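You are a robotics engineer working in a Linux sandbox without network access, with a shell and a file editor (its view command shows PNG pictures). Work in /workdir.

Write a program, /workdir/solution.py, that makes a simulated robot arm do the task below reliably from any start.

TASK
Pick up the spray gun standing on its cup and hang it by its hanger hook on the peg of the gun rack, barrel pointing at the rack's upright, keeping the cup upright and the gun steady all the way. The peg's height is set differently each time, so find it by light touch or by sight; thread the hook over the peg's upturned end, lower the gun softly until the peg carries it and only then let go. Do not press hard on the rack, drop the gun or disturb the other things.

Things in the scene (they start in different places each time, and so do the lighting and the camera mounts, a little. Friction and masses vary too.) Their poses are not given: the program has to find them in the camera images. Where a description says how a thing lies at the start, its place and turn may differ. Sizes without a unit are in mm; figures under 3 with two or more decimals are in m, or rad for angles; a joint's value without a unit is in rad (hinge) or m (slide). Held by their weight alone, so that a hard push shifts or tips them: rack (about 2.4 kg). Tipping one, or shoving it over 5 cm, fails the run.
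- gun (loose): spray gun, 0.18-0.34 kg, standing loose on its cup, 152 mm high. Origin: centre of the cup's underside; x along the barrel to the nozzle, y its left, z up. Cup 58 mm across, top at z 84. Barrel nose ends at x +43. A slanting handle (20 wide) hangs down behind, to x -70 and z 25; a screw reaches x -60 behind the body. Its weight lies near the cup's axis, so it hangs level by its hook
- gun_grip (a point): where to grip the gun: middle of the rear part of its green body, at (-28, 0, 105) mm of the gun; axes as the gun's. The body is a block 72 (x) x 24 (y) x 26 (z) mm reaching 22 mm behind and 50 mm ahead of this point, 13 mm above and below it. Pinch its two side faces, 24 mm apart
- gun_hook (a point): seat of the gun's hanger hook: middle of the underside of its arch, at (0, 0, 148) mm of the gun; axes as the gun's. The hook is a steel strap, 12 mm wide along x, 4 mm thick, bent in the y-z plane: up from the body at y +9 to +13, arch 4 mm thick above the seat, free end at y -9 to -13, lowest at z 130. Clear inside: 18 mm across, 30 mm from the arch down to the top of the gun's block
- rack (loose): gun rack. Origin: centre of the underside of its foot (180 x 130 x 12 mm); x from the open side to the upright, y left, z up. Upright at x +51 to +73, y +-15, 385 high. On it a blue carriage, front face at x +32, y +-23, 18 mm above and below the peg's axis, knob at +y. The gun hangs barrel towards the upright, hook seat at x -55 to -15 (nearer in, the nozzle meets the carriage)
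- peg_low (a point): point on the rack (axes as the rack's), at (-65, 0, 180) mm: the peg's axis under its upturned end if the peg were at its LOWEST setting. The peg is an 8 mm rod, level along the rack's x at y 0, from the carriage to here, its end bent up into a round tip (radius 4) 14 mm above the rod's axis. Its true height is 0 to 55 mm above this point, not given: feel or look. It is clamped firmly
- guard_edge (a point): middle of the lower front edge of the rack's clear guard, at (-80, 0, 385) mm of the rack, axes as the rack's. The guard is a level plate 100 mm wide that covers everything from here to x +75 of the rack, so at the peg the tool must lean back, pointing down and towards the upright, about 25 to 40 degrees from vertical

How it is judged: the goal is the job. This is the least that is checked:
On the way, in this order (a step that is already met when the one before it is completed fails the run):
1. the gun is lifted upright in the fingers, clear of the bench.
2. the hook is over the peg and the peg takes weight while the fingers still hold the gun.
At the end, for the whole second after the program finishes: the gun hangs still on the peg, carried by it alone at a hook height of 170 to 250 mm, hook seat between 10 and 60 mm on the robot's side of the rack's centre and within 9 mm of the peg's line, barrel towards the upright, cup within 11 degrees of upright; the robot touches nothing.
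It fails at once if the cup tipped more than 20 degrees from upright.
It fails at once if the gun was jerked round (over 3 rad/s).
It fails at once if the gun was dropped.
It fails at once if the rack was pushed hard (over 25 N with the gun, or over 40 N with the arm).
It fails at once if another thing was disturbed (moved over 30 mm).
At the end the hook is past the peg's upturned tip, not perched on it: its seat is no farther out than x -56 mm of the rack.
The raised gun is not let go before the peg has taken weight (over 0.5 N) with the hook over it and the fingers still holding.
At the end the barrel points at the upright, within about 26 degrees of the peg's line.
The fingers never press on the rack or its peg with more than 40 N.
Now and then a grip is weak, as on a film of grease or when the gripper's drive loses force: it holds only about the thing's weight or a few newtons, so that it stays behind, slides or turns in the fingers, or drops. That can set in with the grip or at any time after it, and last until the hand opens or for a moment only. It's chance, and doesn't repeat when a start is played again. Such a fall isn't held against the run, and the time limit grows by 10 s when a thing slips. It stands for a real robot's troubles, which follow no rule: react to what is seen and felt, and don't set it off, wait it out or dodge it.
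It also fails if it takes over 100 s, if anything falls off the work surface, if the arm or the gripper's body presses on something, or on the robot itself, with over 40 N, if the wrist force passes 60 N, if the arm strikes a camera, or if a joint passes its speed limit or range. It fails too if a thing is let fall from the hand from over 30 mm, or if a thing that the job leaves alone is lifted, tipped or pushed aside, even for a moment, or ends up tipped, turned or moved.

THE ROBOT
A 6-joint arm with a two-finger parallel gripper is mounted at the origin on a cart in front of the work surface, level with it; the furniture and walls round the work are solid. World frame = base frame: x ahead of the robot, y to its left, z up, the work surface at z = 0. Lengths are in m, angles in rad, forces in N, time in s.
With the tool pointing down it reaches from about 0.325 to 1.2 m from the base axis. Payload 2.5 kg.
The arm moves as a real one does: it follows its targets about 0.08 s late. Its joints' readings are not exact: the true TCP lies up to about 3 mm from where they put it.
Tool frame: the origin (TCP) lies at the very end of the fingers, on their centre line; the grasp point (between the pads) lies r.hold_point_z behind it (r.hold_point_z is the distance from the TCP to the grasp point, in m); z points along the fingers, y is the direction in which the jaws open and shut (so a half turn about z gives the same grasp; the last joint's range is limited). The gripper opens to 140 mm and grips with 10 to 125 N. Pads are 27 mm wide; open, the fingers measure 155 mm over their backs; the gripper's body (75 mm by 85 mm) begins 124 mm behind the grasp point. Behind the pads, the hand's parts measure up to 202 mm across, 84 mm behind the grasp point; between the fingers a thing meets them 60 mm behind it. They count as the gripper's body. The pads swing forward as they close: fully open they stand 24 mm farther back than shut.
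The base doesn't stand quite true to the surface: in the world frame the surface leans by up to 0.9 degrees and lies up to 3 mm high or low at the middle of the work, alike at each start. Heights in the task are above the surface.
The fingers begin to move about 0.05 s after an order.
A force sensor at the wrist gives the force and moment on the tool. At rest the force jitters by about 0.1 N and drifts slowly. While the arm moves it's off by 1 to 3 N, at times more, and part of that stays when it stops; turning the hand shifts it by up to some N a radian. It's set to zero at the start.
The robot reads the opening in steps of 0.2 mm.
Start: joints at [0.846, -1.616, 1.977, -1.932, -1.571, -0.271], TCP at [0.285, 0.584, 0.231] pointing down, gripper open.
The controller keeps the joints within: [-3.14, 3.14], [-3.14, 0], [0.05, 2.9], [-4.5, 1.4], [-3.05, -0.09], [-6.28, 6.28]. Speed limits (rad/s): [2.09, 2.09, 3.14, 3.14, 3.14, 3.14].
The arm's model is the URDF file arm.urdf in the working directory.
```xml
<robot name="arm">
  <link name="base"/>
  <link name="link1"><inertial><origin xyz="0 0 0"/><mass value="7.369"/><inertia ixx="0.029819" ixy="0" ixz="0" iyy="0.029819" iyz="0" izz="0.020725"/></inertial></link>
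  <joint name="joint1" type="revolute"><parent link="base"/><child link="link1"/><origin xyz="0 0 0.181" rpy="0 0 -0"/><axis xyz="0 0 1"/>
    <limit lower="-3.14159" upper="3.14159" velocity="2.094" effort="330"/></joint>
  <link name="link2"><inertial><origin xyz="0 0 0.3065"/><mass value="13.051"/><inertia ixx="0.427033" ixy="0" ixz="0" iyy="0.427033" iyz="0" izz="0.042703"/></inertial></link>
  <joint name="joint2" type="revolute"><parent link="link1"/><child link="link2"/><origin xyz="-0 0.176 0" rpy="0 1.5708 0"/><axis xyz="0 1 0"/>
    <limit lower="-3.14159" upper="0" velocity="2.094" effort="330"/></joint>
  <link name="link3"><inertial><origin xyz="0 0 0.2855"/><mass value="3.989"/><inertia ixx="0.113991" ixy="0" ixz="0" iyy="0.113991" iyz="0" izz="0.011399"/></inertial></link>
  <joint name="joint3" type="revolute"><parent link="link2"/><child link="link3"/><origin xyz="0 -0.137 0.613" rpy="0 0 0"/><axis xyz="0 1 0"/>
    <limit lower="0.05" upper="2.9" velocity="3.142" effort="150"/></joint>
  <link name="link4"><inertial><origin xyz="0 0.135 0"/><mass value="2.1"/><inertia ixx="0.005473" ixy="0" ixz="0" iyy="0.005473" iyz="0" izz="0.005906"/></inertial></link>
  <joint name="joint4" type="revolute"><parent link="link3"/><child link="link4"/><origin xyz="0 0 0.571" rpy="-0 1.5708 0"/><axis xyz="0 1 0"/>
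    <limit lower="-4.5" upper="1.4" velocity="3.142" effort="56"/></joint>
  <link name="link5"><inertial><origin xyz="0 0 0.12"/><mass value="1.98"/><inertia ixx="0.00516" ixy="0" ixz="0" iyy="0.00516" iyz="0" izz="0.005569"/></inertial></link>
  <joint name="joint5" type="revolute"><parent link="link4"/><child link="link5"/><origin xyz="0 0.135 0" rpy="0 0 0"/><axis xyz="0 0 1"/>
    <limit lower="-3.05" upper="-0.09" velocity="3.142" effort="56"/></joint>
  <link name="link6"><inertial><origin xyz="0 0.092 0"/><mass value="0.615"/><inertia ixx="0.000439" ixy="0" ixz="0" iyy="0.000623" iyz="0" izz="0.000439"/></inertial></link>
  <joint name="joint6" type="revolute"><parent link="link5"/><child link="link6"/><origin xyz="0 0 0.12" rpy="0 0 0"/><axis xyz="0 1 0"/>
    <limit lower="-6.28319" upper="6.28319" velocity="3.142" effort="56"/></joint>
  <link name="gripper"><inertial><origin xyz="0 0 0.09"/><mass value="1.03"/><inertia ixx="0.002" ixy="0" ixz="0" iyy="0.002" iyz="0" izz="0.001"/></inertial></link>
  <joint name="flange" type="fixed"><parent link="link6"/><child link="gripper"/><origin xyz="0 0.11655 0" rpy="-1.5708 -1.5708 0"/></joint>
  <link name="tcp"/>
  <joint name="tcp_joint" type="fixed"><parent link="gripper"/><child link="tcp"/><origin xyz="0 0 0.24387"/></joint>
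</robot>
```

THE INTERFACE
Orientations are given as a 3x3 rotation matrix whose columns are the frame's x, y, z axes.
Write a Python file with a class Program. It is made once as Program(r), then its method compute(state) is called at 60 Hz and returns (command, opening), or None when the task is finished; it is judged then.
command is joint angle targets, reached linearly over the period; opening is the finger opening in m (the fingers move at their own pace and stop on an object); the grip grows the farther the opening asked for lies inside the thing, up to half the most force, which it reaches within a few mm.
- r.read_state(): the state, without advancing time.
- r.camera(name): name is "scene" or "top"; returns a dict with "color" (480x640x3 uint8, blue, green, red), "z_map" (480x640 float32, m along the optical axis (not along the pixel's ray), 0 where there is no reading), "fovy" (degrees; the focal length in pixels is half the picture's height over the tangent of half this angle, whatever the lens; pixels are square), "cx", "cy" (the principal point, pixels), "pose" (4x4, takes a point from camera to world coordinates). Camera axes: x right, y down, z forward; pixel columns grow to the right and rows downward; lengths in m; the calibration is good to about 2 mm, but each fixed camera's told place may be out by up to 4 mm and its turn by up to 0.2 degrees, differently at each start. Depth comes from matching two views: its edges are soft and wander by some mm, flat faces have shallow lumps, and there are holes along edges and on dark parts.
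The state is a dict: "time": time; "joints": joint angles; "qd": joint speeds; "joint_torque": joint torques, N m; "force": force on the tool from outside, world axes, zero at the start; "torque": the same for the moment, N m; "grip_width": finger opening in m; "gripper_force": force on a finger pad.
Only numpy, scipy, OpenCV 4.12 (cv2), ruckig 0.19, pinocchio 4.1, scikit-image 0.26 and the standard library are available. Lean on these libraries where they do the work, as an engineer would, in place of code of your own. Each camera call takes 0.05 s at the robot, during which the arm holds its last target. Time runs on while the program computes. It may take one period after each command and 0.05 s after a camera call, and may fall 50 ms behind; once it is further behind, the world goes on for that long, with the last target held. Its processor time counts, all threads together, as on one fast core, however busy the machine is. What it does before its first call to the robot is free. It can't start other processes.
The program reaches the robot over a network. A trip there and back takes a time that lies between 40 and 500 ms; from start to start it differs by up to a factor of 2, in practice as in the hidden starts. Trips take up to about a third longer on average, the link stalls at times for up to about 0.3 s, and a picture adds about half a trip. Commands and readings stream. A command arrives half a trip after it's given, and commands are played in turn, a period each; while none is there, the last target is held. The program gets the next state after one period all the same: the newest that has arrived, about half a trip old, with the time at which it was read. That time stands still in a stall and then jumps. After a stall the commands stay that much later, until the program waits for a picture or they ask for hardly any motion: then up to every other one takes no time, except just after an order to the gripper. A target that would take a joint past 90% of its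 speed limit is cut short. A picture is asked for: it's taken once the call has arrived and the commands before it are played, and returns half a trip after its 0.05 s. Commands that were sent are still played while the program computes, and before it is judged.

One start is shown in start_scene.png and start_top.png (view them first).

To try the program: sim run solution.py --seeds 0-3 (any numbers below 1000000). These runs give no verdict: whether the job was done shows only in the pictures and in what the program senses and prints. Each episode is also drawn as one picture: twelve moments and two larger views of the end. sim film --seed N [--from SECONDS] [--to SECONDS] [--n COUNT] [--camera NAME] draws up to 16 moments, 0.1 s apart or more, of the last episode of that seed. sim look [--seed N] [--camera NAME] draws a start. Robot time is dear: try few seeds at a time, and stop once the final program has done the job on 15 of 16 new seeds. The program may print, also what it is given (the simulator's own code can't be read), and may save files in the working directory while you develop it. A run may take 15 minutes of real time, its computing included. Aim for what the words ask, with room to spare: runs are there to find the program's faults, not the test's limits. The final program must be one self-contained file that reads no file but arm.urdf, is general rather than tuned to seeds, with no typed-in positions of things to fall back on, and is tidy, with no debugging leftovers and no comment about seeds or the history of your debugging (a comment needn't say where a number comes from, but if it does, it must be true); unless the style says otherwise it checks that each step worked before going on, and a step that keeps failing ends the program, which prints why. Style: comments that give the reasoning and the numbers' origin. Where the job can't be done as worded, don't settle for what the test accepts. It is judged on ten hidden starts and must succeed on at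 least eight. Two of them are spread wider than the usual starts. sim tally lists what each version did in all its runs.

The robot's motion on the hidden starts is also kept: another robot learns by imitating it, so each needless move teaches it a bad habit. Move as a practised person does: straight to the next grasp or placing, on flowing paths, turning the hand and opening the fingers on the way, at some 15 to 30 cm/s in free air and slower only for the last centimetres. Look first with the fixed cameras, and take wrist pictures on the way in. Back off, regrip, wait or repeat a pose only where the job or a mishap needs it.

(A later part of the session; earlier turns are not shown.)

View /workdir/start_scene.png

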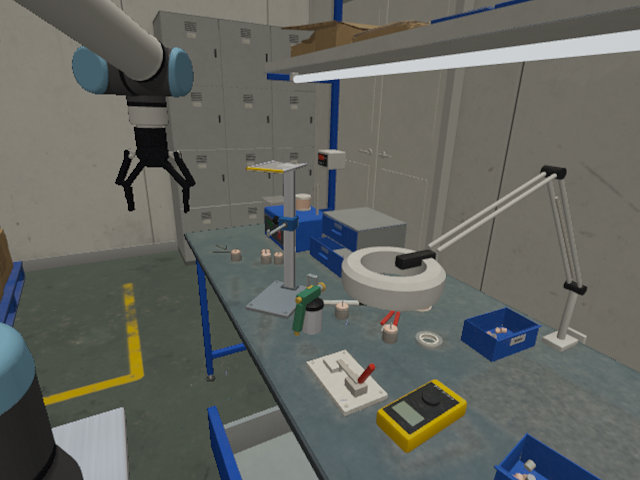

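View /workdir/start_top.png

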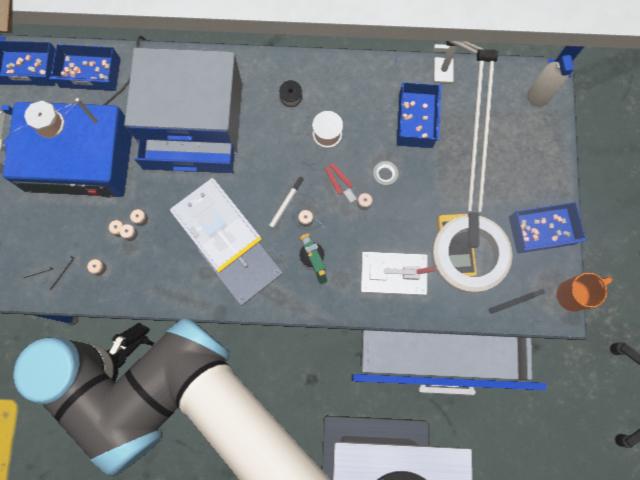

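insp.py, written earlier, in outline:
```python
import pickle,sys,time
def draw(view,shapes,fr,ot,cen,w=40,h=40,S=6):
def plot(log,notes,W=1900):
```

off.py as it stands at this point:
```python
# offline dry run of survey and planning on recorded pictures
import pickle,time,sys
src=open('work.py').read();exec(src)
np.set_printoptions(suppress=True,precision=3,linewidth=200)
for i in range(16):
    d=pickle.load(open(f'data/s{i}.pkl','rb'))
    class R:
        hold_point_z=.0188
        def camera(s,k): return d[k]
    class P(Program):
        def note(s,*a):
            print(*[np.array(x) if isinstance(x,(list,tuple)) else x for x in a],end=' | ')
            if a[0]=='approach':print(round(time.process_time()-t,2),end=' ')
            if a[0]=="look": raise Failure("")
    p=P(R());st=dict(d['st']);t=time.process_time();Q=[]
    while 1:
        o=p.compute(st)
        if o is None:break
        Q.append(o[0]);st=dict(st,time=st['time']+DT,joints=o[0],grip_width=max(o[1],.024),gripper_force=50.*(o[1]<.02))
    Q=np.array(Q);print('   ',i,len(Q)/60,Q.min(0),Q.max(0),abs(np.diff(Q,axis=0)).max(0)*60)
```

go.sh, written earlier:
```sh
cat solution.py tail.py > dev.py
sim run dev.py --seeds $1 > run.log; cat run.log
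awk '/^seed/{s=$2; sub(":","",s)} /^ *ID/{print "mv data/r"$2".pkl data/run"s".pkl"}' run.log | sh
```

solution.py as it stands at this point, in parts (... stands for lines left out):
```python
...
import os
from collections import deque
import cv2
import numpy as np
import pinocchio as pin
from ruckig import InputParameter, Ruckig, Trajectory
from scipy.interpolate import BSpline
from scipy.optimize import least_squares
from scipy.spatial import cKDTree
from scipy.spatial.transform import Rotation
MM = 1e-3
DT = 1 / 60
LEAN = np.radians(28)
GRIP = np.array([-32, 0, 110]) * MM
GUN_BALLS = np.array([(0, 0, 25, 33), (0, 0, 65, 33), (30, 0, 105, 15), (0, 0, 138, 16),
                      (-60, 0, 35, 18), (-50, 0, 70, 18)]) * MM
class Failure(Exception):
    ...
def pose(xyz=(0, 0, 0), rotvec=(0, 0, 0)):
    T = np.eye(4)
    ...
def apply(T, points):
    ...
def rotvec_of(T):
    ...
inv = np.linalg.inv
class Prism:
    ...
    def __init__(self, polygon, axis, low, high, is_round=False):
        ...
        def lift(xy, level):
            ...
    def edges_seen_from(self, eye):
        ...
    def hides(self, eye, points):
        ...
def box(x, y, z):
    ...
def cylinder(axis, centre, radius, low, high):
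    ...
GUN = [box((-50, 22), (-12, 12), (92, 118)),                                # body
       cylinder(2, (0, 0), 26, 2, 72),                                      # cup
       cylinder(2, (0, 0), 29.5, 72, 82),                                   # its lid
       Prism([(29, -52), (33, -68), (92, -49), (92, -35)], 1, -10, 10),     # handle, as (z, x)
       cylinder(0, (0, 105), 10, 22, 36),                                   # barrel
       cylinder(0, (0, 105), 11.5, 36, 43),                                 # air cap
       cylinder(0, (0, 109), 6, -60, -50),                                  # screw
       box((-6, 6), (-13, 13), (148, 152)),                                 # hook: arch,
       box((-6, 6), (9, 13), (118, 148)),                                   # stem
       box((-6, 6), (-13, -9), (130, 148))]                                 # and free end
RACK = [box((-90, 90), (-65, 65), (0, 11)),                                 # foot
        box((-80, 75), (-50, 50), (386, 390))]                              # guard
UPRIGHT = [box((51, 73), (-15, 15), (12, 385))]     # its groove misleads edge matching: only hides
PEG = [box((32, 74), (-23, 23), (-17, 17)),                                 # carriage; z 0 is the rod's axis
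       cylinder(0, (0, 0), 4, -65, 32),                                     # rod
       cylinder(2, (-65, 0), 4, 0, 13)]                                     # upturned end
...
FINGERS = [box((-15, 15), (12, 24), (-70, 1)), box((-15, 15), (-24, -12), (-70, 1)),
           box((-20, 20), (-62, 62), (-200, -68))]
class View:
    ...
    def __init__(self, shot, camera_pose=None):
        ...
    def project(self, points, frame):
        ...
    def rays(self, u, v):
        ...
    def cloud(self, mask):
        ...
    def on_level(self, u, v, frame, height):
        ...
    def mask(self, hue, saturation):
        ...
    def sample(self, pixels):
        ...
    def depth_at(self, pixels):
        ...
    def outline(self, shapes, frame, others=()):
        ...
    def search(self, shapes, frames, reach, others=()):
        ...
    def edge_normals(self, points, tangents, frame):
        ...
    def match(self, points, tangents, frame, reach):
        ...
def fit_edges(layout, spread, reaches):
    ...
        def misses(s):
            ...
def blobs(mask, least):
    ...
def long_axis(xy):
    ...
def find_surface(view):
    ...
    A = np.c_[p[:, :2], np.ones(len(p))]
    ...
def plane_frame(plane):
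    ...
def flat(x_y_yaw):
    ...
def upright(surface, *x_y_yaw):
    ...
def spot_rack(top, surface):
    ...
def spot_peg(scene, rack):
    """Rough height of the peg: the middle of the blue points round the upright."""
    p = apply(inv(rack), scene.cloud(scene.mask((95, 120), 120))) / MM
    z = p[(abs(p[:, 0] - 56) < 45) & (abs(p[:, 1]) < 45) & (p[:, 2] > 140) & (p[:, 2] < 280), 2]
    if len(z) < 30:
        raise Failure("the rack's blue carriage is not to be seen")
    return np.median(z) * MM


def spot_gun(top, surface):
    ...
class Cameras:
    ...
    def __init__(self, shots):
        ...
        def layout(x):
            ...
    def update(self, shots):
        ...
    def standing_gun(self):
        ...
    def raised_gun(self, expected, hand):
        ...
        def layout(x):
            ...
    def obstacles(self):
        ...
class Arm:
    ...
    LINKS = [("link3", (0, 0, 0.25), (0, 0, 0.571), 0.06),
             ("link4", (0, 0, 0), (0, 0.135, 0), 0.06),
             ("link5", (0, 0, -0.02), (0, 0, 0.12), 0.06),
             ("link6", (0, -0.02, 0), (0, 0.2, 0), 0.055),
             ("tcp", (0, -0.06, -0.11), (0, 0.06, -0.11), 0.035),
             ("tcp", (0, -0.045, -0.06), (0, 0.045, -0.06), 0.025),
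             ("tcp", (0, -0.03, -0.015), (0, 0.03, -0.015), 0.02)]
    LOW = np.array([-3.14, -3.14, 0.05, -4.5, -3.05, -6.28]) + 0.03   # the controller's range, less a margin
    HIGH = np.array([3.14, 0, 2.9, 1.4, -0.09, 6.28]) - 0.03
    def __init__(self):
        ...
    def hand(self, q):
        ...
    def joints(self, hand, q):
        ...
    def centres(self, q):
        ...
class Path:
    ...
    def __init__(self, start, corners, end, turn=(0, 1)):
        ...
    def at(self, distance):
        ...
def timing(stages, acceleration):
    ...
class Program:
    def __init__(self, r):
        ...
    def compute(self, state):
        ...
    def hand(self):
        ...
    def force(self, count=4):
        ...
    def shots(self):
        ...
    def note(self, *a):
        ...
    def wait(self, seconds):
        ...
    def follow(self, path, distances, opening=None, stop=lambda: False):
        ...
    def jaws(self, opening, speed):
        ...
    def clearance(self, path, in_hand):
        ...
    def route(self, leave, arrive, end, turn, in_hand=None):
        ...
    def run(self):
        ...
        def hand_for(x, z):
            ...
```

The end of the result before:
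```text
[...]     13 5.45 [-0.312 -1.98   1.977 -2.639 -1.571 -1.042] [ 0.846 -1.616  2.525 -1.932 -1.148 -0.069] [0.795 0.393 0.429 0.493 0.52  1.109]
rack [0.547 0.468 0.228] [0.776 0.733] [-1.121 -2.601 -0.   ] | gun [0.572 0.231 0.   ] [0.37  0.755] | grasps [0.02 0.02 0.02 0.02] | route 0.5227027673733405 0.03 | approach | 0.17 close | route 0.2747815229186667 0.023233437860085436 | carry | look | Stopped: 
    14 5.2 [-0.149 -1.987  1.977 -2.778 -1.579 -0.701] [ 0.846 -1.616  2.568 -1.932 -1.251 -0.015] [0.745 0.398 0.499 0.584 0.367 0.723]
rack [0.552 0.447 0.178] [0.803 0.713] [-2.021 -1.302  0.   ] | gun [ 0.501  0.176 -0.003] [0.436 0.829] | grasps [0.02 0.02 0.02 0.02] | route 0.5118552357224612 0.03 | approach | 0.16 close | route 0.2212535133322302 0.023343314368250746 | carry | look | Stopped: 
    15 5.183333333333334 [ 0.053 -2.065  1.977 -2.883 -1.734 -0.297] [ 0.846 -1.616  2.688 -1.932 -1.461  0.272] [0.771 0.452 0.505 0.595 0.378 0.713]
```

```bash
cd /workdir; cat > t3.py <<'E'
from insp import *
r=[]
for i in (12,3,6,8,0,5,11,13):
    d=pickle.load(open(f'data/s{i}.pkl','rb'));C=Cameras([d['top'],d['scene']])
    r.append(draw(C.scene,[PEG],[C.peg],[[(UPRIGHT,C.rack)]],apply(C.peg,(0,0,0)),29,20,8))
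cv2.imwrite('pics/m.png',np.vstack([np.hstack(r[:4]),np.hstack(r[4:])]))
E
python3 t3.py; bash go.sh 2-7
```

View /workdir/pics/m.png

```text
seed 2: ran (16.55 s, 0.21 s of it while the program computed)
  peaks (forces smoothed over 0.04 s; joint_speed as a share of its limit): {'wrist_N': 4.88, 'joint_speed': 0.29}
  printed:
    0.00 rack [0.548 0.457 0.193] [0.726 0.675] [-2.827  0.563 -0.   ]
    0.00 gun [ 0.52   0.215 -0.002] [0.468 0.833]
    0.00 grasps [0.02 0.02 0.02 0.02]
    0.00 route 0.4818137109170761 0.03
    0.00 approach
    3.81 close
    4.64 route 0.224037240540987 0.023343314368250746
    4.64 carry
    6.26 look
    6.36 seen [ 1.481  2.138 -3.073] [-0.072  1.91  -0.016] [0.797 0.708]
    7.27 thread
    11.52 touch [-38.178  -0.005   0.23 ] [-38.     -0.     -0.761] [-0.054 -0.117  1.568]
    12.57 load [-0.994 -0.709  7.538]
    12.57 open
    13.00 retreat
    14.17 hang [-37.165   0.252   0.802] [-0.201 -0.638  0.174] [0.749 0.747]
    The gun hangs on the peg.
    ID 118236549
seed 3: ran (22.87 s, 0.09 s of it while the program computed)
  peaks (forces smoothed over 0.04 s; joint_speed as a share of its limit): {'wrist_N': 49.2, 'joint_speed': 0.34}
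  printed:
    0.00 rack [0.593 0.403 0.212] [0.649 0.62 ] [-3.302 -0.098  0.   ]
    0.00 gun [ 0.501  0.224 -0.006] [0.43  0.874]
    0.00 grasps [0.02 0.02 0.02 0.02]
    0.00 route 0.4761047844007587 0.03
    0.00 approach
    3.75 close
    4.67 route 0.16504064752980122 0.023343314368250774
    4.67 carry
    Mishap: the grip gave way while carrying
    5.48 set down [-0.042 -0.384 -3.048]
    6.44 open
    6.86 retreat
    8.01 gun [ 0.507  0.221 -0.006] [0.479 0.899]
    8.01 grasps [0.02 0.02 0.02 0.02]
    8.01 route 0.09253455777125774 0.03
    8.01 approach
    10.21 close
    11.12 route 0.16817241830573654 0.02334331436825085
    11.12 carry
    12.47 look
    12.57 seen [-0.528 -1.933 -3.198] [0.056 0.285 0.051] [0.884 0.749]
    13.69 thread
    17.68 touch [-38.171   0.035   1.768] [-38.      0.      0.428] [-0.009 -0.069  1.533]
    18.74 load [-1.69  -0.581  9.337]
    18.74 open
    19.15 retreat
    20.32 hang [-38.028   0.071   2.167] [-0.414 -0.958  0.093] [0.852 0.73 ]
    The gun hangs on the peg.
    ID 123629674
seed 4: ran (16.49 s, 0.14 s of it while the program computed)
  peaks (forces smoothed over 0.04 s; joint_speed as a share of its limit): {'wrist_N': 4.43, 'joint_speed': 0.33}
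  printed:
    0.00 rack [0.534 0.439 0.228] [0.752 0.775] [ 0.468 -0.795  0.   ]
    0.00 gun [ 0.557  0.296 -0.003] [0.458 0.902]
    0.00 grasps [0.02 0.02 0.02 0.02]
    0.00 route 0.4735944946320285 0.03
    0.00 approach
    3.33 close
    4.17 route 0.20177071255563359 0.02074184097299201
    4.17 carry
    5.67 look
    5.78 seen [ 0.846  2.923 -2.021] [-0.094  0.494 -0.944] [0.837 0.748]
    6.68 thread
    9.22 touch [-39.119  -0.016  17.953] [-38.      0.      6.063] [0.101 0.699 1.545]
    12.75 load [-1.417 -0.236  6.948]
    12.75 open
    13.18 retreat
    14.33 hang [-37.641  -0.152   1.685] [ 0.24  -1.249 -0.779] [0.88  0.734]
    The gun hangs on the peg.
    ID 118697175
seed 5: ran (17.08 s, 0.22 s of it while the program computed)
  peaks (forces smoothed over 0.04 s; joint_speed as a share of its limit): {'wrist_N': 7.22, 'joint_speed': 0.22}
  printed:
    0.00 rack [0.543 0.434 0.177] [0.76  0.722] [-0.836  1.589  0.   ]
    0.00 gun [ 0.622  0.287 -0.004] [0.448 0.839]
    0.00 grasps [0.02 0.02 0.02 0.02]
    0.00 route 0.5208471488335538 0.029077363861269793
    0.00 approach
    3.98 close
    4.94 route 0.2580913997510635 0.02334331436825071
    4.94 carry
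    6.71 look
    6.81 seen [ 0.07   1.249 -1.196] [ 0.471  0.432 -0.   ] [0.821 0.794]
    7.97 thread
    11.75 touch [-38.18   -0.001   2.499] [-38.     -0.      1.111] [-0.132  0.12   1.537]
    12.82 load [-1.697 -0.562  9.538]
    12.82 open
    13.23 retreat
    14.40 hang [-37.511  -0.227   2.613] [ 0.035 -0.757 -0.168] [0.841 0.783]
    The gun hangs on the peg.
    ID 118576825
seed 6: ran (16.98 s, 0.07 s of it while the program computed)
  peaks (forces smoothed over 0.04 s; joint_speed as a share of its limit): {'wrist_N': 7.88, 'joint_speed': 0.5}
  printed:
    0.00 rack [0.543 0.425 0.216] [0.671 0.693] [-0.61  -0.968  0.   ]
    0.00 gun [0.467 0.157 0.001] [0.445 0.878]
    0.00 grasps [ 0.02  0.02 -1.    0.02]
    0.00 route 0.527296089828248 0.03
    0.00 approach
    3.80 close
    4.73 route 0.23526036686974933 0.023343314368250698
    4.73 carry
    6.38 look
    6.48 seen [-0.294  0.753 -3.167] [-0.014  0.357  0.242] [0.827 0.618]
    7.59 thread
    11.77 touch [-38.121   0.034   1.109] [-38.     0.    -0.42] [-0.16  -0.015  1.693]
    12.85 load [-2.267 -0.881  9.703]
    12.85 open
    13.28 retreat
    14.44 hang [-37.156   0.199   1.532] [ 0.03  -0.627  0.098] [0.862 0.677]
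    The gun hangs on the peg.
    ID 118448773
seed 7: ran (15.36 s, 0.06 s of it while the program computed)
  peaks (forces smoothed over 0.04 s; joint_speed as a share of its limit): {'wrist_N': 4.9, 'joint_speed': 0.28}
  printed:
    0.00 rack [0.544 0.468 0.221] [0.727 0.706] [ 2.424 -0.433  0.   ]
    0.00 gun [ 0.553  0.307 -0.002] [0.408 0.892]
    0.00 grasps [0.02 0.02 0.02 0.02]
    0.00 route 0.4407919931895346 0.03
    0.00 approach
    3.30 close
    4.12 route 0.1692878514074923 0.022589798649006787
    4.12 carry
    5.49 look
    5.59 seen [-0.816  1.103 -1.009] [ 0.02   1.004 -0.238] [0.841 0.797]
    6.45 thread
    10.32 touch [-38.163   0.081   1.874] [-38.      0.      0.906] [-0.575  0.042  1.495]
    11.37 load [-1.707 -0.642  7.425]
    11.37 open
    11.79 retreat
    12.97 hang [-37.448  -0.226   2.146] [-0.076 -0.572  0.068] [0.866 0.717]
    The gun hangs on the peg.
    ID 116380386
seed 2 drawn, picture: /workdir/pics/film_24_2.png
seed 3 drawn, picture: /workdir/pics/film_24_3.png
seed 4 drawn, picture: /workdir/pics/film_24_4.png
seed 5 drawn, picture: /workdir/pics/film_24_5.png
seed 6 drawn, picture: /workdir/pics/film_24_6.png
seed 7 drawn, picture: /workdir/pics/film_24_7.png
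6 run
```

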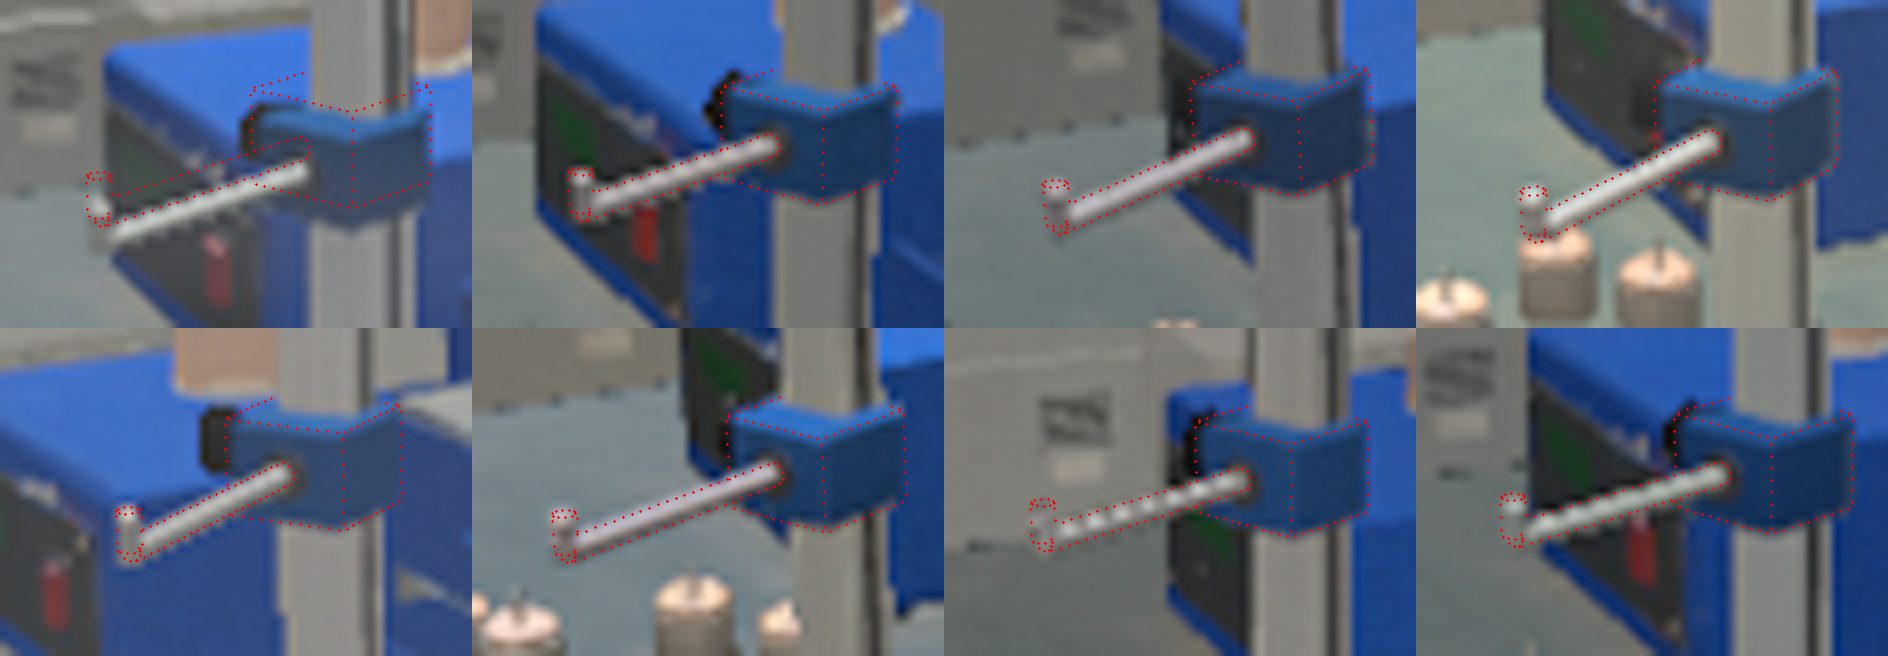

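```bash
cd /workdir; python3 insp.py 3 6; python3 - <<'E'
from insp import *
log,notes,pics=pickle.load(open('data/run3.pkl','rb'));A=Arm()
i0=[i for i,a in notes if a[0]=='carry'][0]
for st,q,o in log[i0-6:i0+150:3]: print(round(st['time'],3),A.hand(st['joints'])[:3,3]*1e3,(A.hand(q)[2,3]*1e3).round(1),st['force'],round(st['gripper_force'],1),round(st['grip_width'],4),round(o,4))
log,notes,pics=pickle.load(open('data/run6.pkl','rb'))
i0=[i for i,a in notes if a[0]=='touch'][0]
for st,q,o in log[i0-20:i0+60:4]: print(round(st['time'],3),(st['joints']-q)*1e3,st['qd']*1e3,st['force'])
E
```

View /workdir/pics/p.png

```text
3 [np.float64(0.06779661016949153), np.float64(0.26755852842809363)] 0.07566041000000001
[-35.997 -28.67   24.937] [ 1.792 16.46  -0.259]
6 [np.float64(0.8272251308900523), np.float64(0.6179775280898876)] 0.08244275600000006
[-0.98   0.861 -3.365] [-0.014  0.357  0.243]
4.575 [477.498 222.27   87.502] 87.5 [-0.468  0.473  0.257] 0.1 0.0265 0.016
4.617 [477.483 222.279  87.49 ] 87.5 [-0.353 -0.149 -0.529] 5.1 0.0246 0.016
4.675 [477.617 222.242  87.629] 87.5 [-0.752 -0.225  2.908] 50.6 0.0224 0.016
4.717 [477.675 222.236  87.696] 87.9 [-0.673 -0.218  1.389] 61.1 0.0221 0.016
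4.775 [477.672 222.234  87.695] 89.1 [-0.855 -0.282  1.636] 61.1 0.0221 0.016
4.825 [477.657 222.253  87.679] 91.2 [-0.417 -0.192  1.521] 61.5 0.0221 0.016
4.875 [477.669 222.262  87.687] 93.6 [ 0.058  1.231 -1.197] 44.8 0.0226 0.016
4.925 [477.553 222.243  87.553] 95.8 [-0.028  0.084 -0.264] 22.6 0.0233 0.016
4.975 [477.553 222.237  87.557] 95.8 [-0.08  -0.047 -0.065] 20.4 0.0234 0.016
5.025 [477.555 222.239  87.559] 95.8 [-0.082 -0.142 -0.181] 20.1 0.0234 0.016
5.075 [477.543 222.236  87.565] 95.8 [ 0.401 -0.285 -0.932] 20.0 0.0234 0.016
5.125 [477.426 222.22   87.682] 95.8 [ 0.274 -0.085 -1.914] 19.9 0.0234 0.016
5.175 [477.325 222.208  88.417] 95.8 [-0.037 -0.47  -2.284] 19.5 0.0234 0.016
5.225 [477.259 222.256  89.98 ] 95.8 [-0.036 -0.939 -2.08 ] 18.8 0.0234 0.016
5.267 [477.183 222.279  91.703] 95.8 [ 0.49  -0.447 -3.882] 65.4 0.0217 0.016
5.317 [477.164 222.366  93.903] 95.8 [ 0.199 -0.676 -1.782] 65.4 0.0217 0.016
5.375 [477.324 222.457  95.354] 95.8 [ 0.146 -0.342 -2.565] 65.4 0.0217 0.016
5.425 [477.291 222.461  95.598] 95.8 [-0.139 -0.121 -2.893] 65.4 0.0217 0.016
5.475 [477.252 222.458  95.611] 95.8 [-0.16  -0.341 -3.474] 65.4 0.0217 0.016
5.525 [477.198 222.441  95.539] 95.7 [ 0.239 -0.405 -3.213] 65.4 0.0217 0.016
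5.575 [477.173 222.443  95.508] 95.4 [ 0.026 -0.36  -3.16 ] 65.4 0.0217 0.016
5.625 [477.168 222.435  95.488] 94.8 [ 0.137 -0.376 -3.201] 65.4 0.0217 0.016
5.675 [477.17  222.436  95.486] 94.2 [ 0.395 -0.503 -3.094] 65.4 0.0217 0.016
5.717 [477.163 222.434  95.48 ] 93.6 [-0.002 -0.37  -3.007] 65.4 0.0217 0.016
5.775 [477.161 222.433  95.473] 93.0 [ 0.37  -0.304 -3.276] 65.4 0.0217 0.016
5.825 [477.162 222.435  95.468] 92.4 [ 0.129 -0.085 -3.144] 65.4 0.0217 0.016
5.867 [477.161 222.437  95.474] 91.8 [ 0.256 -0.213 -3.083] 65.4 0.0217 0.016
5.925 [477.176 222.434  95.39 ] 91.2 [-0.137 -0.184 -3.025] 65.4 0.0217 0.016
5.975 [477.202 222.426  95.142] 90.6 [ 0.45  -0.147 -2.997] 65.4 0.0217 0.016
6.017 [477.199 222.415  94.727] 90.0 [ 0.094 -0.134 -3.283] 65.4 0.0217 0.016
6.067 [477.196 222.394  94.164] 89.4 [-0.15  -0.267 -2.943] 65.4 0.0217 0.016
6.125 [477.194 222.378  93.479] 88.8 [ 0.132 -0.358 -3.176] 65.4 0.0217 0.016
6.167 [477.192 222.368  92.981] 88.2 [ 0.008 -0.117 -2.859] 65.4 0.0217 0.016
6.217 [477.186 222.366  92.384] 87.6 [-0.433 -0.201 -2.768] 65.4 0.0217 0.016
6.267 [477.184 222.355  91.783] 87.0 [-0.088  0.183 -2.937] 65.4 0.0217 0.016
6.325 [477.183 222.346  91.083] 86.4 [-0.072 -0.079 -2.846] 65.4 0.0217 0.016
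6.367 [477.185 222.337  90.581] 85.8 [-0.001  0.018 -3.062] 65.4 0.0217 0.016
6.425 [477.298 222.338  90.012] 85.2 [-1.63  -0.642  3.899] 66.2 0.0217 0.016
6.458 [477.581 222.365  89.939] 85.2 [-2.248 -0.695  7.26 ] 66.6 0.0217 0.018
6.525 [478.171 222.436  89.834] 85.2 [-4.612 -0.456 14.397] 67.3 0.0217 0.02
6.575 [478.573 222.485  89.763] 85.2 [-5.882 -0.379 20.184] 67.9 0.0217 0.022
6.608 [478.849 222.512  89.703] 85.2 [-6.758 -0.435 24.143] 68.2 0.0217 0.024
6.675 [479.419 222.57   89.59 ] 85.2 [-9.001 -0.426 31.728] 69.0 0.0217 0.026
6.725 [479.87  222.612  89.515] 85.2 [-10.183  -0.47   37.245] 69.6 0.0217 0.028
6.775 [480.301 222.661  89.423] 85.2 [-11.808  -0.521  43.138] 70.2 0.0217 0.03
6.808 [480.589 222.687  89.369] 85.2 [-12.828  -0.627  46.67 ] 70.6 0.0217 0.032
6.875 [480.966 222.726  89.43 ] 85.3 [-13.457  -0.884  47.667] 70.8 0.0217 0.0333
6.925 [481.031 222.74   89.423] 85.8 [-13.236  -0.894  47.375] 70.8 0.0217 0.0351
6.975 [481.028 222.741  89.405] 87.2 [-11.732  -0.354  42.791] 60.1 0.0222 0.037
7.017 [480.884 222.736  89.237] 89.2 [-9.966 -0.069 41.203] 25.9 0.0233 0.0389
7.067 [479.39  222.514  87.481] 91.4 [-0.367 -0.667 -0.489] 0.0 0.025 0.0408
7.117 [477.973 222.333  85.868] 93.7 [-0.025 -0.12  -1.182] 0.0 0.027 0.0426
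11.45 [ 0.054 -2.634 -1.649  4.905 -0.068  0.056] [ -0.339   5.913   3.65  -10.387  -0.624   0.142] [-0.143 -0.351 -1.805]
11.525 [ 0.067 -2.584 -1.606  4.793 -0.063  0.062] [ -0.34    6.588   4.286 -10.985   0.231   0.012] [ 0.002 -0.155 -1.678]
11.583 [ 0.057 -2.649 -1.639  4.899 -0.057  0.058] [-0.436  6.819  4.931 -9.968 -0.024 -0.149] [ 0.195 -0.421 -1.697]
11.658 [ 0.065 -2.593 -1.599  4.797 -0.068  0.048] [ -0.305   6.722   4.08  -10.789   0.167  -0.079] [ 0.284 -0.447 -1.795]
11.717 [ 0.071 -2.65  -1.661  4.867 -0.05   0.048] [  0.275   5.496   2.63  -13.644   0.165   0.219] [ 0.123 -0.086 -0.619]
11.767 [ 0.074 -2.69  -1.728  4.774 -0.037  0.054] [ -0.127   6.357   1.981 -12.787   0.796  -0.569] [-0.055 -0.208  0.296]
11.858 [ 0.052 -2.19  -1.503  3.607 -0.001  0.046] [ -0.257   5.493   2.029 -13.78   -0.053  -0.556] [-0.757 -0.6    2.164]
11.925 [ 0.052 -1.813 -1.346  2.746  0.02   0.045] [ -0.709   5.159   1.335 -12.323  -0.603   0.591] [-0.962 -0.9    3.352]
11.983 [ 0.04  -1.487 -1.203  2.016  0.038  0.028] [ -0.643   5.394   1.771 -13.669  -0.874  -0.196] [-1.495 -0.703  4.404]
12.042 [ 0.033 -1.171 -1.051  1.267  0.06   0.014] [ -0.433   5.403   1.351 -11.892  -1.355   0.143] [-1.833 -0.655  5.655]
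12.125 [ 0.032 -0.724 -0.867  0.205  0.087 -0.005] [  0.379   5.365   1.928 -13.068  -0.044  -0.197] [-2.167 -0.907  7.274]
12.192 [ 0.029 -0.414 -0.73  -0.511  0.116 -0.002] [ 0.43   2.785  0.707 -7.481  1.149  0.264] [-2.225 -0.935  7.902]
12.258 [ 0.032 -0.339 -0.728 -0.722  0.118 -0.   ] [-0.233  0.072  0.063 -0.816  0.516  0.504] [-2.167 -1.053  7.896]
12.317 [ 0.019 -0.328 -0.72  -0.739  0.119  0.   ] [-0.097  0.127  0.147 -0.128  0.048  0.087] [-2.161 -1.05   7.588]
12.383 [ 0.027 -0.337 -0.725 -0.736  0.106 -0.004] [-0.435 -0.013 -0.439  0.454  0.062  0.138] [-2.362 -1.196  7.9  ]
12.45 [ 0.024 -0.329 -0.727 -0.735  0.114 -0.007] [ 0.051 -0.596 -0.009 -0.63  -0.115 -0.456] [-2.444 -1.026  7.796]
12.517 [ 0.028 -0.341 -0.715 -0.751  0.111 -0.   ] [-0.483 -0.025 -0.228 -0.428 -0.296 -0.02 ] [-2.315 -1.058  7.81 ]
12.583 [ 0.035 -0.332 -0.724 -0.723  0.104 -0.002] [ 0.275  0.355 -0.007  0.057  0.255  0.51 ] [-2.306 -1.113  7.746]
12.658 [ 0.043 -0.339 -0.729 -0.731  0.103 -0.003] [ 0.301  0.496  0.26  -0.049  0.128 -0.247] [-2.128 -1.089  7.815]
12.717 [ 0.033 -0.332 -0.723 -0.74   0.098 -0.011] [ 0.795 -0.718  0.124 -0.401 -0.296 -0.135] [-2.099 -0.755  7.777]
```

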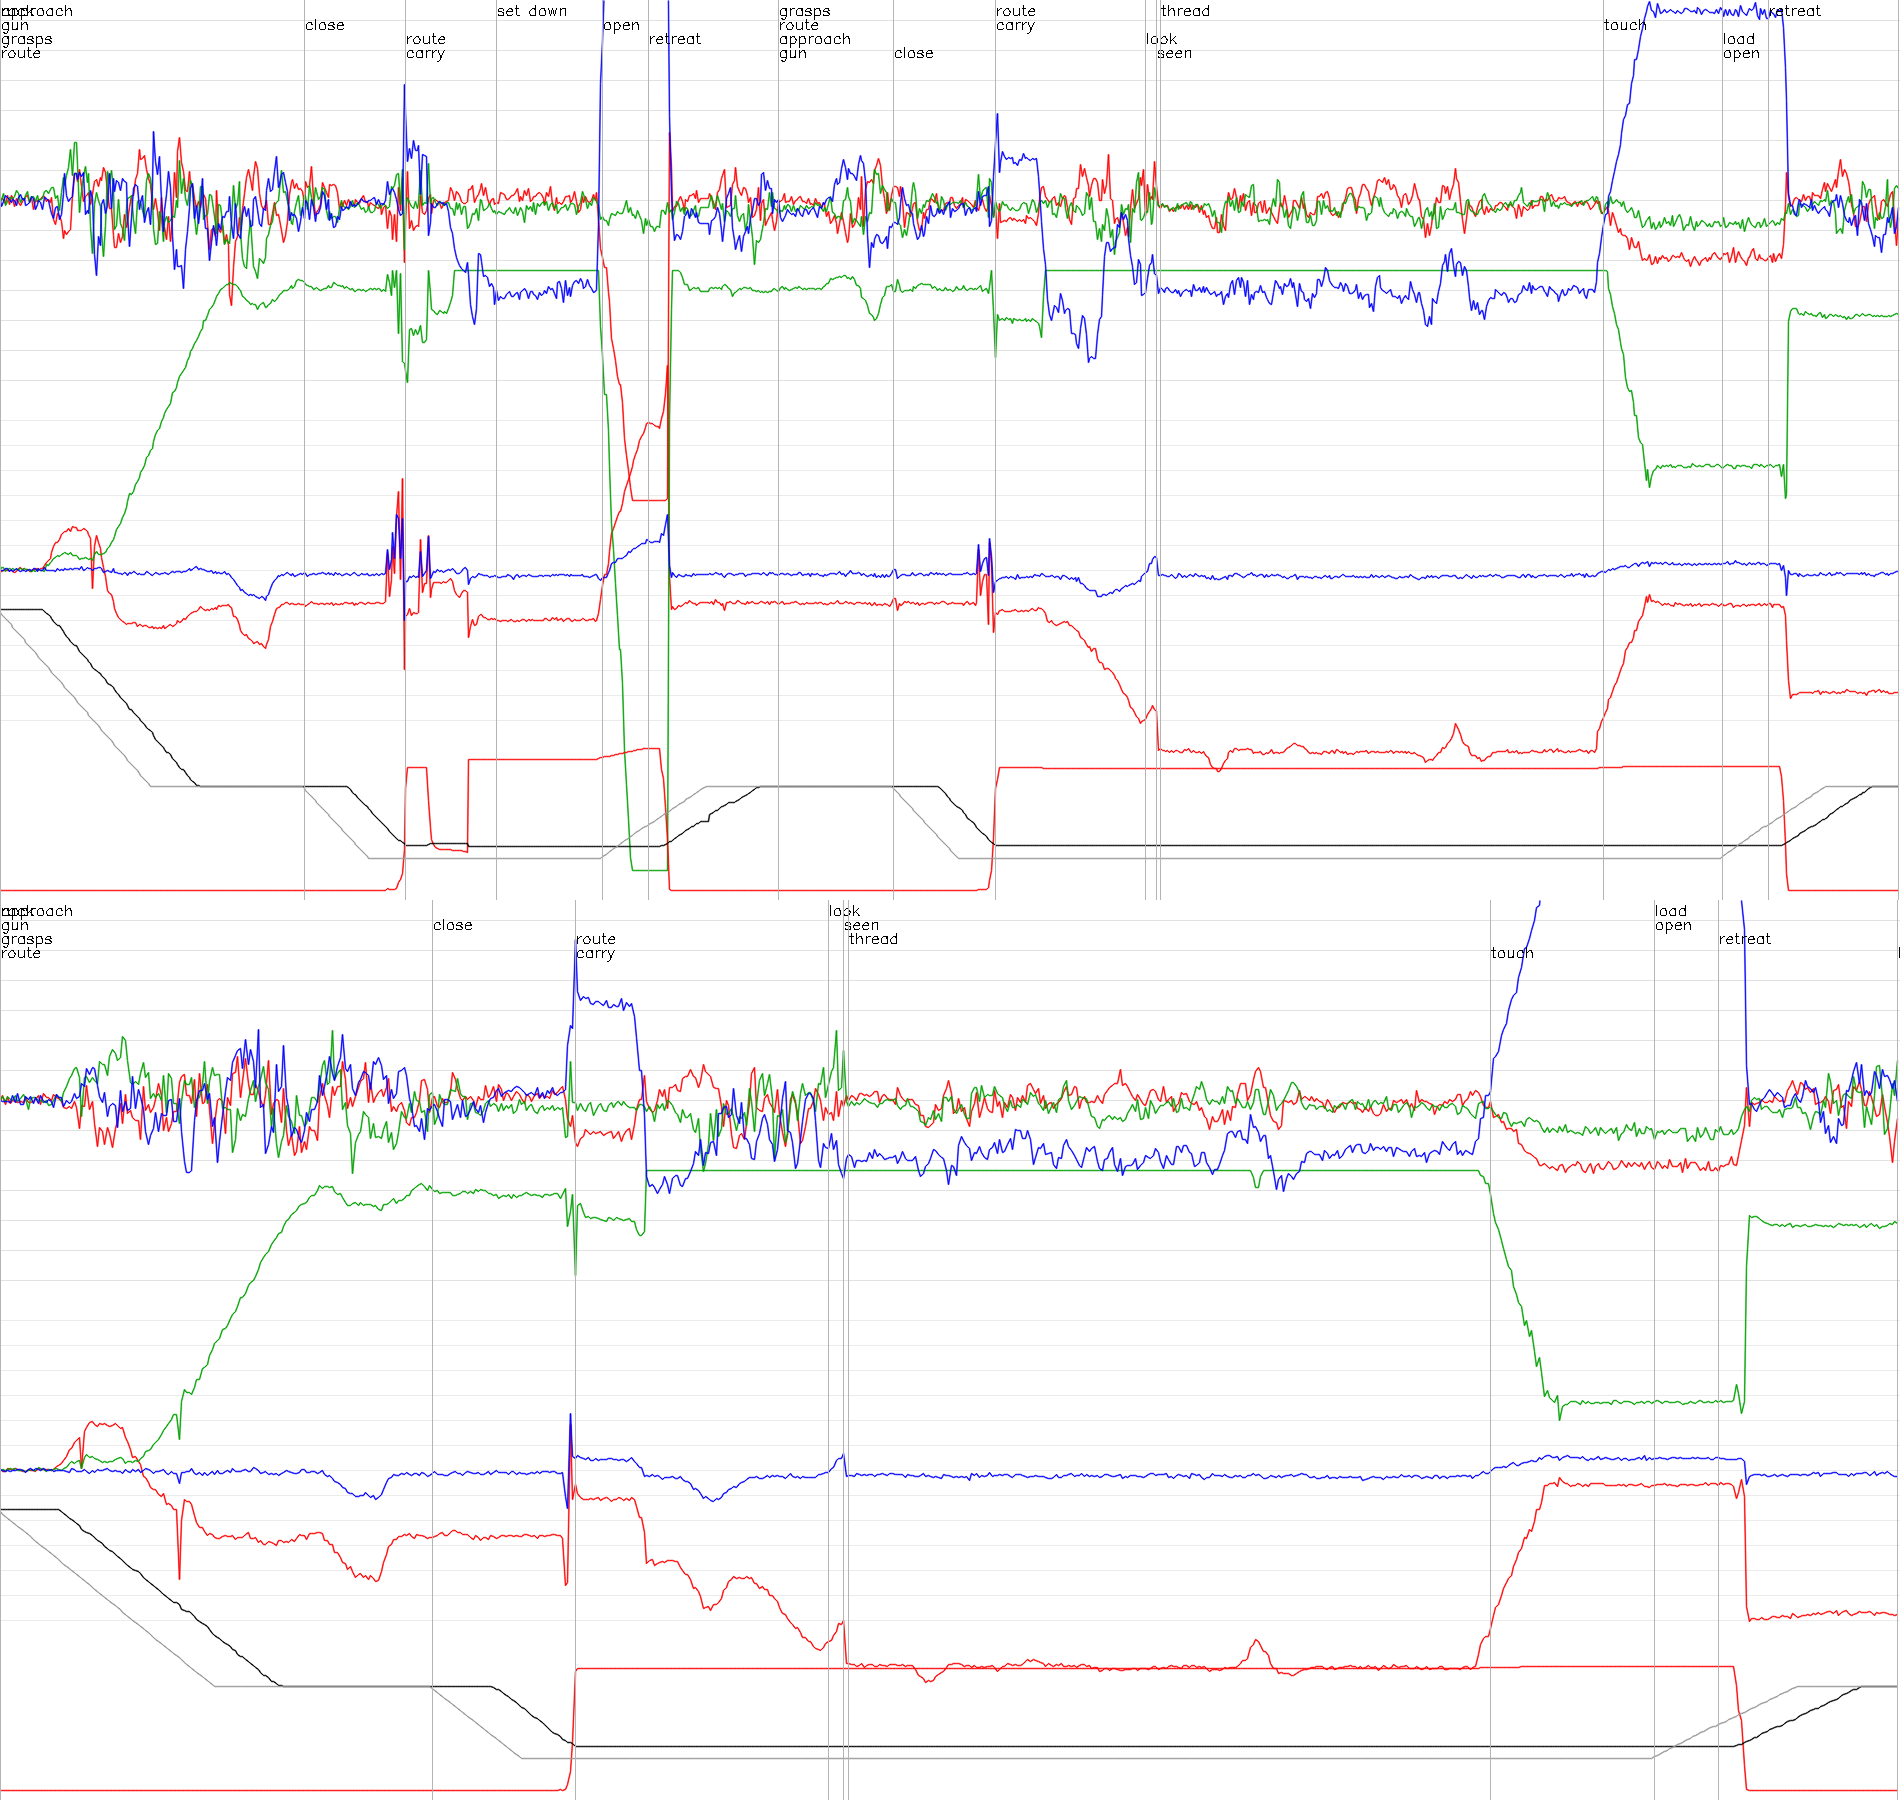

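```bash
cd /workdir; python3 - <<'E'
s=open('work.py').read()
def rep(a,b):
    global s
    assert s.count(a)==1,(s.count(a),a);s=s.replace(a,b)
def between(a,b,new):
    global s
    i=s.index(a);j=s.index(b,i);s=s[:i]+new+s[j:]
between('# Hand and contact together','BUMP =','''# The rod is lit from above and looks higher than it is: on average the hook touched it this much
# lower than the cameras said.
SIGHT_BIAS = 2.1 * MM

# Contact force grows by about 4.5 N/mm on the peg and 10 N/mm on the bench (measured), and an
# order to stop takes effect some 0.4 s late: feeling at this speed ends at about 8 and 17 N.
CREEP = 4 * MM
TOUCH = 1.3          # N: below the lightest gun's weight, several times the noise of a slow move
''')
rep('scene.mask((95, 120), 120)','scene.mask((95, 120), 70)')
rep('''        rough_peg = scene.search(PEG, [rough @ pose((0, 0, spot_peg(scene, rough)))], 2, [(UPRIGHT, rough)])
''','''        heights = spot_peg(scene, rough) + np.arange(-14, 15) * MM
        rough_peg = scene.search(PEG, [rough @ pose((0, 0, h)) for h in heights], 1, [(UPRIGHT, rough)])
''')
rep("self.height, seen = height + x[4], layout","self.height, seen = height + x[4] - SIGHT_BIAS, layout")
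between('    def settle(self)','    def send(','''    def is_settled(self):
        """Have the readings caught up with the last target? A light load leaves up to 1 mrad."""
        return abs(self.state["joints"] - self.q).max() < 2e-3 and abs(self.state["qd"]).max() < 3e-3

    def settle(self):
        yield from self.wait_until(self.is_settled)
        yield from self.wait(4 * DT)  # fresh samples for force()

    def look(self):
        yield from self.wait(0.1)  # the arm trails its targets by 0.08 s
        self.cameras.update(self.shots())

''')
between('    def carry(self)','    def sight(','''    def carry(self):
        end = self.hand_for(LOOK_X, THREAD_Z)
        # Rise before swinging across, by enough to clear the small things round the gun.
        height = max(end[2, 3], self.hand[2, 3] + 0.07)
        for _ in range(TRIES):
            place = self.hand[:3, 3]
            lift = [np.r_[place[:2], height]] if place[2] < height - 0.03 else []
            path = self.route(lift, [], end, (0.15, 1), loaded=True)
            self.note("carry") #DEV
            if not (yield from self.follow(path, CARRY, [(0, 0.01, 0.05)], stop=self.is_weak)):
                return
            # Stop at once, while a fall would be short. If the grip is back by the time the arm
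            # stands, go on: the look at the rack shows how far the gun has slid.
            yield from self.settle()
            if self.is_weak():
                break
            print("The grip faltered for a moment.")
        raise Mishap("the grip gave way while carrying")

''')
between('    def thread(self)','    def unthread(','''    def thread(self):
        """Pass the hook over the tip and lower it. True once the peg carries the gun."""
        yield from self.settle()
        rest = self.force()

        def load():
            return self.force() - rest

        def past_tip():  # the strap is 12 mm wide and the tip's far side is at -61
            return self.seat(self.state["joints"])[0] > -52 * MM

        def bumped():
            return np.linalg.norm(load()) > BUMP

        def failing():  # once the tip is nearly at the hook, the peg is the nearest safe place
            return self.is_weak() and self.seat(self.q)[0] < -80 * MM

        # Line up before the nose reaches the tip, go in level, curve down once past the tip, and
        # end 1 mm below the peg's top, which hands over a little more than the gun's weight.
        corners = [self.hand_for(x, z)[:3, 3] for x, z in (
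            (LOOK_X + 0.008, THREAD_Z), (-0.1, THREAD_Z), (-0.06, THREAD_Z), (HANG_X, THREAD_Z), (HANG_X, 0.009))]
        path = Path(self.hand, corners, self.hand_for(HANG_X, REST_Z - MM), (0, 0.2))
        # From 60 mm before the end the tip is at the hook: slow enough there for a knock to be
        # stopped before it moves the rack far. The last millimetres are crept.
        zones = [(-0.06, 1, 0.03), (-3 * MM, 1, 1.5 * CREEP)]
        self.note("thread") #DEV
        if (yield from self.follow(path, 0.07, zones, stop=lambda: bumped() or failing())) and not past_tip():
            self.note("knock", self.seat(self.state["joints"]) * 1e3, load()) #DEV
            return False
        yield from self.wait_until(lambda: load()[2] > 2 * TOUCH or self.is_settled())
        self.note("touch", self.seat(self.state["joints"]) * 1e3, self.seat(self.q) * 1e3, load()) #DEV
        if load()[2] < 2 * TOUCH:
            path = Path(self.hand, [], self.hand_for(HANG_X, REST_Z - 6 * MM))
            yield from self.follow(path, CREEP, stop=lambda: load()[2] > TOUCH or bumped())
            yield from self.settle()
            self.note("load", self.seat(self.q) * 1e3, load()) #DEV
        return load()[2] > TOUCH

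''')
rep('''        yield from self.jaws(32 * MM, 0.04)''','''        self.opening = max(self.opening, EMPTY)  # up to here the grip does not even ease
        yield from self.jaws(max(self.opening, 32 * MM), 0.04)''')
between('    def set_down(self)','    def note(','''    def set_down(self):
        end = pose((0, 0, -5 * MM)) @ self.stand @ inv(self.in_hand)
        away = self.hand[:3, 3] - end[:3, 3]
        if np.linalg.norm(away) < 7 * MM:  # it was never lifted
            return
        # The gun can hang about 25 mm lower in the fingers than it did, so that stretch is felt.
        if np.linalg.norm(away) > 0.035:
            over, top = pose((0, 0, 0.03)) @ end, end[:3, 3] + (0, 0, max(away[2], 0.04))
            far = np.linalg.norm(away[:2]) > 0.05
            path = self.route([], [top], over, (0, 0.8), loaded=True) if far else Path(self.hand, [top], over)
            yield from self.follow(path, CARRY, stop=self.is_empty)
        yield from self.settle()
        rest = self.force()
        self.note("set down", rest) #DEV
        yield from self.follow(Path(self.hand, [], end), CREEP,
                               stop=lambda: self.is_empty() or (self.force() - rest)[2] > TOUCH)

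''')
open('work.py','w').write(s)
E
python3 t3.py;  OMP_NUM_THREADS=1 python3 off.py | grep rack | cut -c1-45; bash go.sh 8-15 | grep -vE "route|grasps|approach|close|retreat|open$|drawn| ID|look$"
```

```text
rack [0.618 0.361 0.231] [0.756 0.708] [-0.59
rack [0.544 0.33  0.208] [0.73  0.718] [ 1.18
rack [0.548 0.457 0.191] [0.712 0.656] [-3.13
rack [0.593 0.402 0.21 ] [0.64 0.66] [-3.398 
rack [0.534 0.438 0.227] [0.733 0.728] [ 0.06
rack [0.543 0.434 0.175] [0.77  0.691] [-0.38
rack [0.543 0.424 0.213] [0.664 0.64 ] [-0.72
rack [0.544 0.467 0.218] [0.675 0.719] [ 2.30
rack [0.543 0.357 0.196] [0.776 0.691] [ 0.14
rack [0.537 0.473 0.193] [0.829 0.719] [-4.14
rack [0.55  0.444 0.212] [0.706 0.711] [-0.31
rack [0.542 0.461 0.225] [0.652 0.727] [ 0.55
rack [0.578 0.403 0.224] [0.648 0.7  ] [-1.03
rack [0.579 0.413 0.214] [0.67 0.78] [-2.699 
rack [0.547 0.468 0.226] [0.779 0.733] [-1.11
rack [0.552 0.446 0.176] [0.798 0.713] [-1.95
seed 8: ran (16.31 s, 0.22 s of it while the program computed)
  peaks (forces smoothed over 0.04 s; joint_speed as a share of its limit): {'wrist_N': 4.35, 'joint_speed': 0.25}
  printed:
    0.00 rack [0.543 0.357 0.196] [0.766 0.685] [-0.142  0.525 -0.   ]
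    0.00 gun [0.683 0.106 0.001] [0.364 0.79 ]
    5.33 carry
    7.54 seen [-2.651 -2.222 -1.607] [-0.002  0.763  0.023] [0.802 0.725]
    8.75 thread
    12.25 touch [-38.046   0.023   3.643] [-38.   0.   3.] [-0.812 -0.103  3.022]
    13.75 hang [-37.829  -0.39    4.274] [ 0.124 -1.068 -0.032] [0.949 0.688]
    The gun hangs on the peg.
seed 9: ran (15.52 s, 0.23 s of it while the program computed)
  peaks (forces smoothed over 0.04 s; joint_speed as a share of its limit): {'wrist_N': 3.14, 'joint_speed': 0.37}
  printed:
    0.00 rack [0.537 0.473 0.193] [0.832 0.732] [-3.956 -1.306 -0.   ]
    0.00 gun [ 0.542  0.189 -0.001] [0.406 0.79 ]
    4.82 carry
    6.58 seen [ 0.732  1.728 -1.304] [-0.26   0.723  0.186] [0.87  0.712]
    7.77 thread
    11.35 touch [-38.046   0.026   3.192] [-38.   0.   3.] [-0.549 -0.021  2.72 ]
    12.83 hang [-37.035  -0.29    3.492] [ 0.387 -0.324 -0.019] [0.879 0.717]
    The gun hangs on the peg.
seed 10: ran (15.1 s, 0.28 s of it while the program computed)
  peaks (forces smoothed over 0.04 s; joint_speed as a share of its limit): {'wrist_N': 3.17, 'joint_speed': 0.26}
  printed:
    0.00 rack [0.55  0.444 0.212] [0.779 0.717] [-0.505  1.467  0.   ]
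    0.00 gun [0.662 0.156 0.003] [0.412 0.742]
    4.66 carry
    6.97 seen [ 0.253  0.252 -0.116] [0.342 0.264 0.437] [0.854 0.729]
    7.79 thread
    11.32 touch [-38.021   0.006   3.05 ] [-38.   0.   3.] [-0.574 -0.148  2.765]
    12.81 hang [-38.781   0.044   4.042] [ 0.041 -1.363 -0.055] [0.832 0.71 ]
    The gun hangs on the peg.
seed 11: ran (13.58 s, 0.28 s of it while the program computed)
  peaks (forces smoothed over 0.04 s; joint_speed as a share of its limit): {'wrist_N': 3.83, 'joint_speed': 0.3}
  printed:
    0.00 rack [0.543 0.461 0.225] [0.658 0.72 ] [ 0.136  0.83  -0.   ]
    0.00 gun [ 0.5    0.281 -0.004] [0.35  0.876]
    4.11 carry
    5.67 seen [ 0.67   1.861 -1.672] [-0.047 -0.384 -0.244] [0.76  0.783]
    6.48 thread
    9.88 touch [-38.082  -0.004   3.28 ] [-38.  -0.   3.] [-0.885  0.111  2.834]
    11.38 hang [-37.969   0.399   3.545] [-0.413 -1.868 -0.001] [0.714 0.733]
    The gun hangs on the peg.
seed 12: ran (15.58 s, 0.3 s of it while the program computed)
  peaks (forces smoothed over 0.04 s; joint_speed as a share of its limit): {'wrist_N': 4.44, 'joint_speed': 0.26}
  printed:
    0.00 rack [0.578 0.403 0.224] [0.637 0.7  ] [-1.251 -0.801  0.   ]
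    0.00 gun [ 0.611  0.18  -0.   ] [0.39 0.83]
    4.95 carry
    6.80 seen [-0.133 -0.379 -3.318] [0.209 0.437 0.644] [0.837 0.649]
    7.98 thread
    11.53 touch [-38.083   0.014   3.157] [-38.   0.   3.] [-0.938 -0.487  2.964]
    13.03 hang [-37.441  -0.493   3.891] [ 0.186 -0.366 -0.074] [0.862 0.667]
    The gun hangs on the peg.
seed 13: ran (16.65 s, 0.38 s of it while the program computed)
  peaks (forces smoothed over 0.04 s; joint_speed as a share of its limit): {'wrist_N': 4.23, 'joint_speed': 0.38}
  printed:
    0.00 rack [0.579 0.413 0.214] [0.686 0.787] [-2.662 -2.057  0.   ]
    0.00 gun [0.609 0.179 0.005] [0.387 0.725]
    5.23 carry
    7.15 seen [-0.253 -2.224 -2.963] [-0.086  0.414  0.575] [0.75  0.659]
    8.53 thread
    12.28 touch [-38.16    0.015   2.75 ] [-38.      0.      3.001] [-0.392 -0.334  1.703]
    12.37 load [-38.      0.      3.001] [-0.43  -0.229  1.55 ]
    13.87 hang [-38.149  -0.034   3.454] [ 0.018 -0.893 -0.027] [0.824 0.733]
    The gun hangs on the peg.
seed 14: ran (16.59 s, 0.28 s of it while the program computed)
  peaks (forces smoothed over 0.04 s; joint_speed as a share of its limit): {'wrist_N': 6.05, 'joint_speed': 0.36}
  printed:
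    0.00 rack [0.546 0.468 0.226] [0.773 0.733] [-1.027 -2.4   -0.   ]
    0.00 gun [0.572 0.231 0.   ] [0.378 0.752]
    4.78 carry
    6.70 seen [-1.295  3.525 -1.543] [-0.207  0.253 -0.059] [0.772 0.73 ]
    7.88 thread
    11.53 touch [-38.285   0.007   2.553] [-38.   0.   3.] [ 0.183  0.264 -0.222]
    12.58 load [-38.      0.      0.979] [-1.133 -0.287  8.628]
    14.08 hang [-38.035   0.375   2.846] [-0.098 -1.608  0.142] [0.756 0.698]
    The gun hangs on the peg.
seed 15: ran (15.68 s, 0.25 s of it while the program computed)
  peaks (forces smoothed over 0.04 s; joint_speed as a share of its limit): {'wrist_N': 3.42, 'joint_speed': 0.36}
  printed:
    0.00 rack [0.552 0.447 0.176] [0.772 0.713] [-2.052 -1.485  0.   ]
    0.00 gun [ 0.501  0.176 -0.003] [0.447 0.84 ]
    5.08 carry
    6.83 seen [-0.397 -0.011 -0.628] [0.016 0.146 0.385] [0.857 0.756]
    8.03 thread
    11.58 touch [-38.089   0.021   3.384] [-38.   0.   3.] [-0.549 -0.158  2.685]
    13.08 hang [-36.889   0.074   3.151] [ 0.037 -0.317  0.007] [0.866 0.731]
    The gun hangs on the peg.
8 run
```

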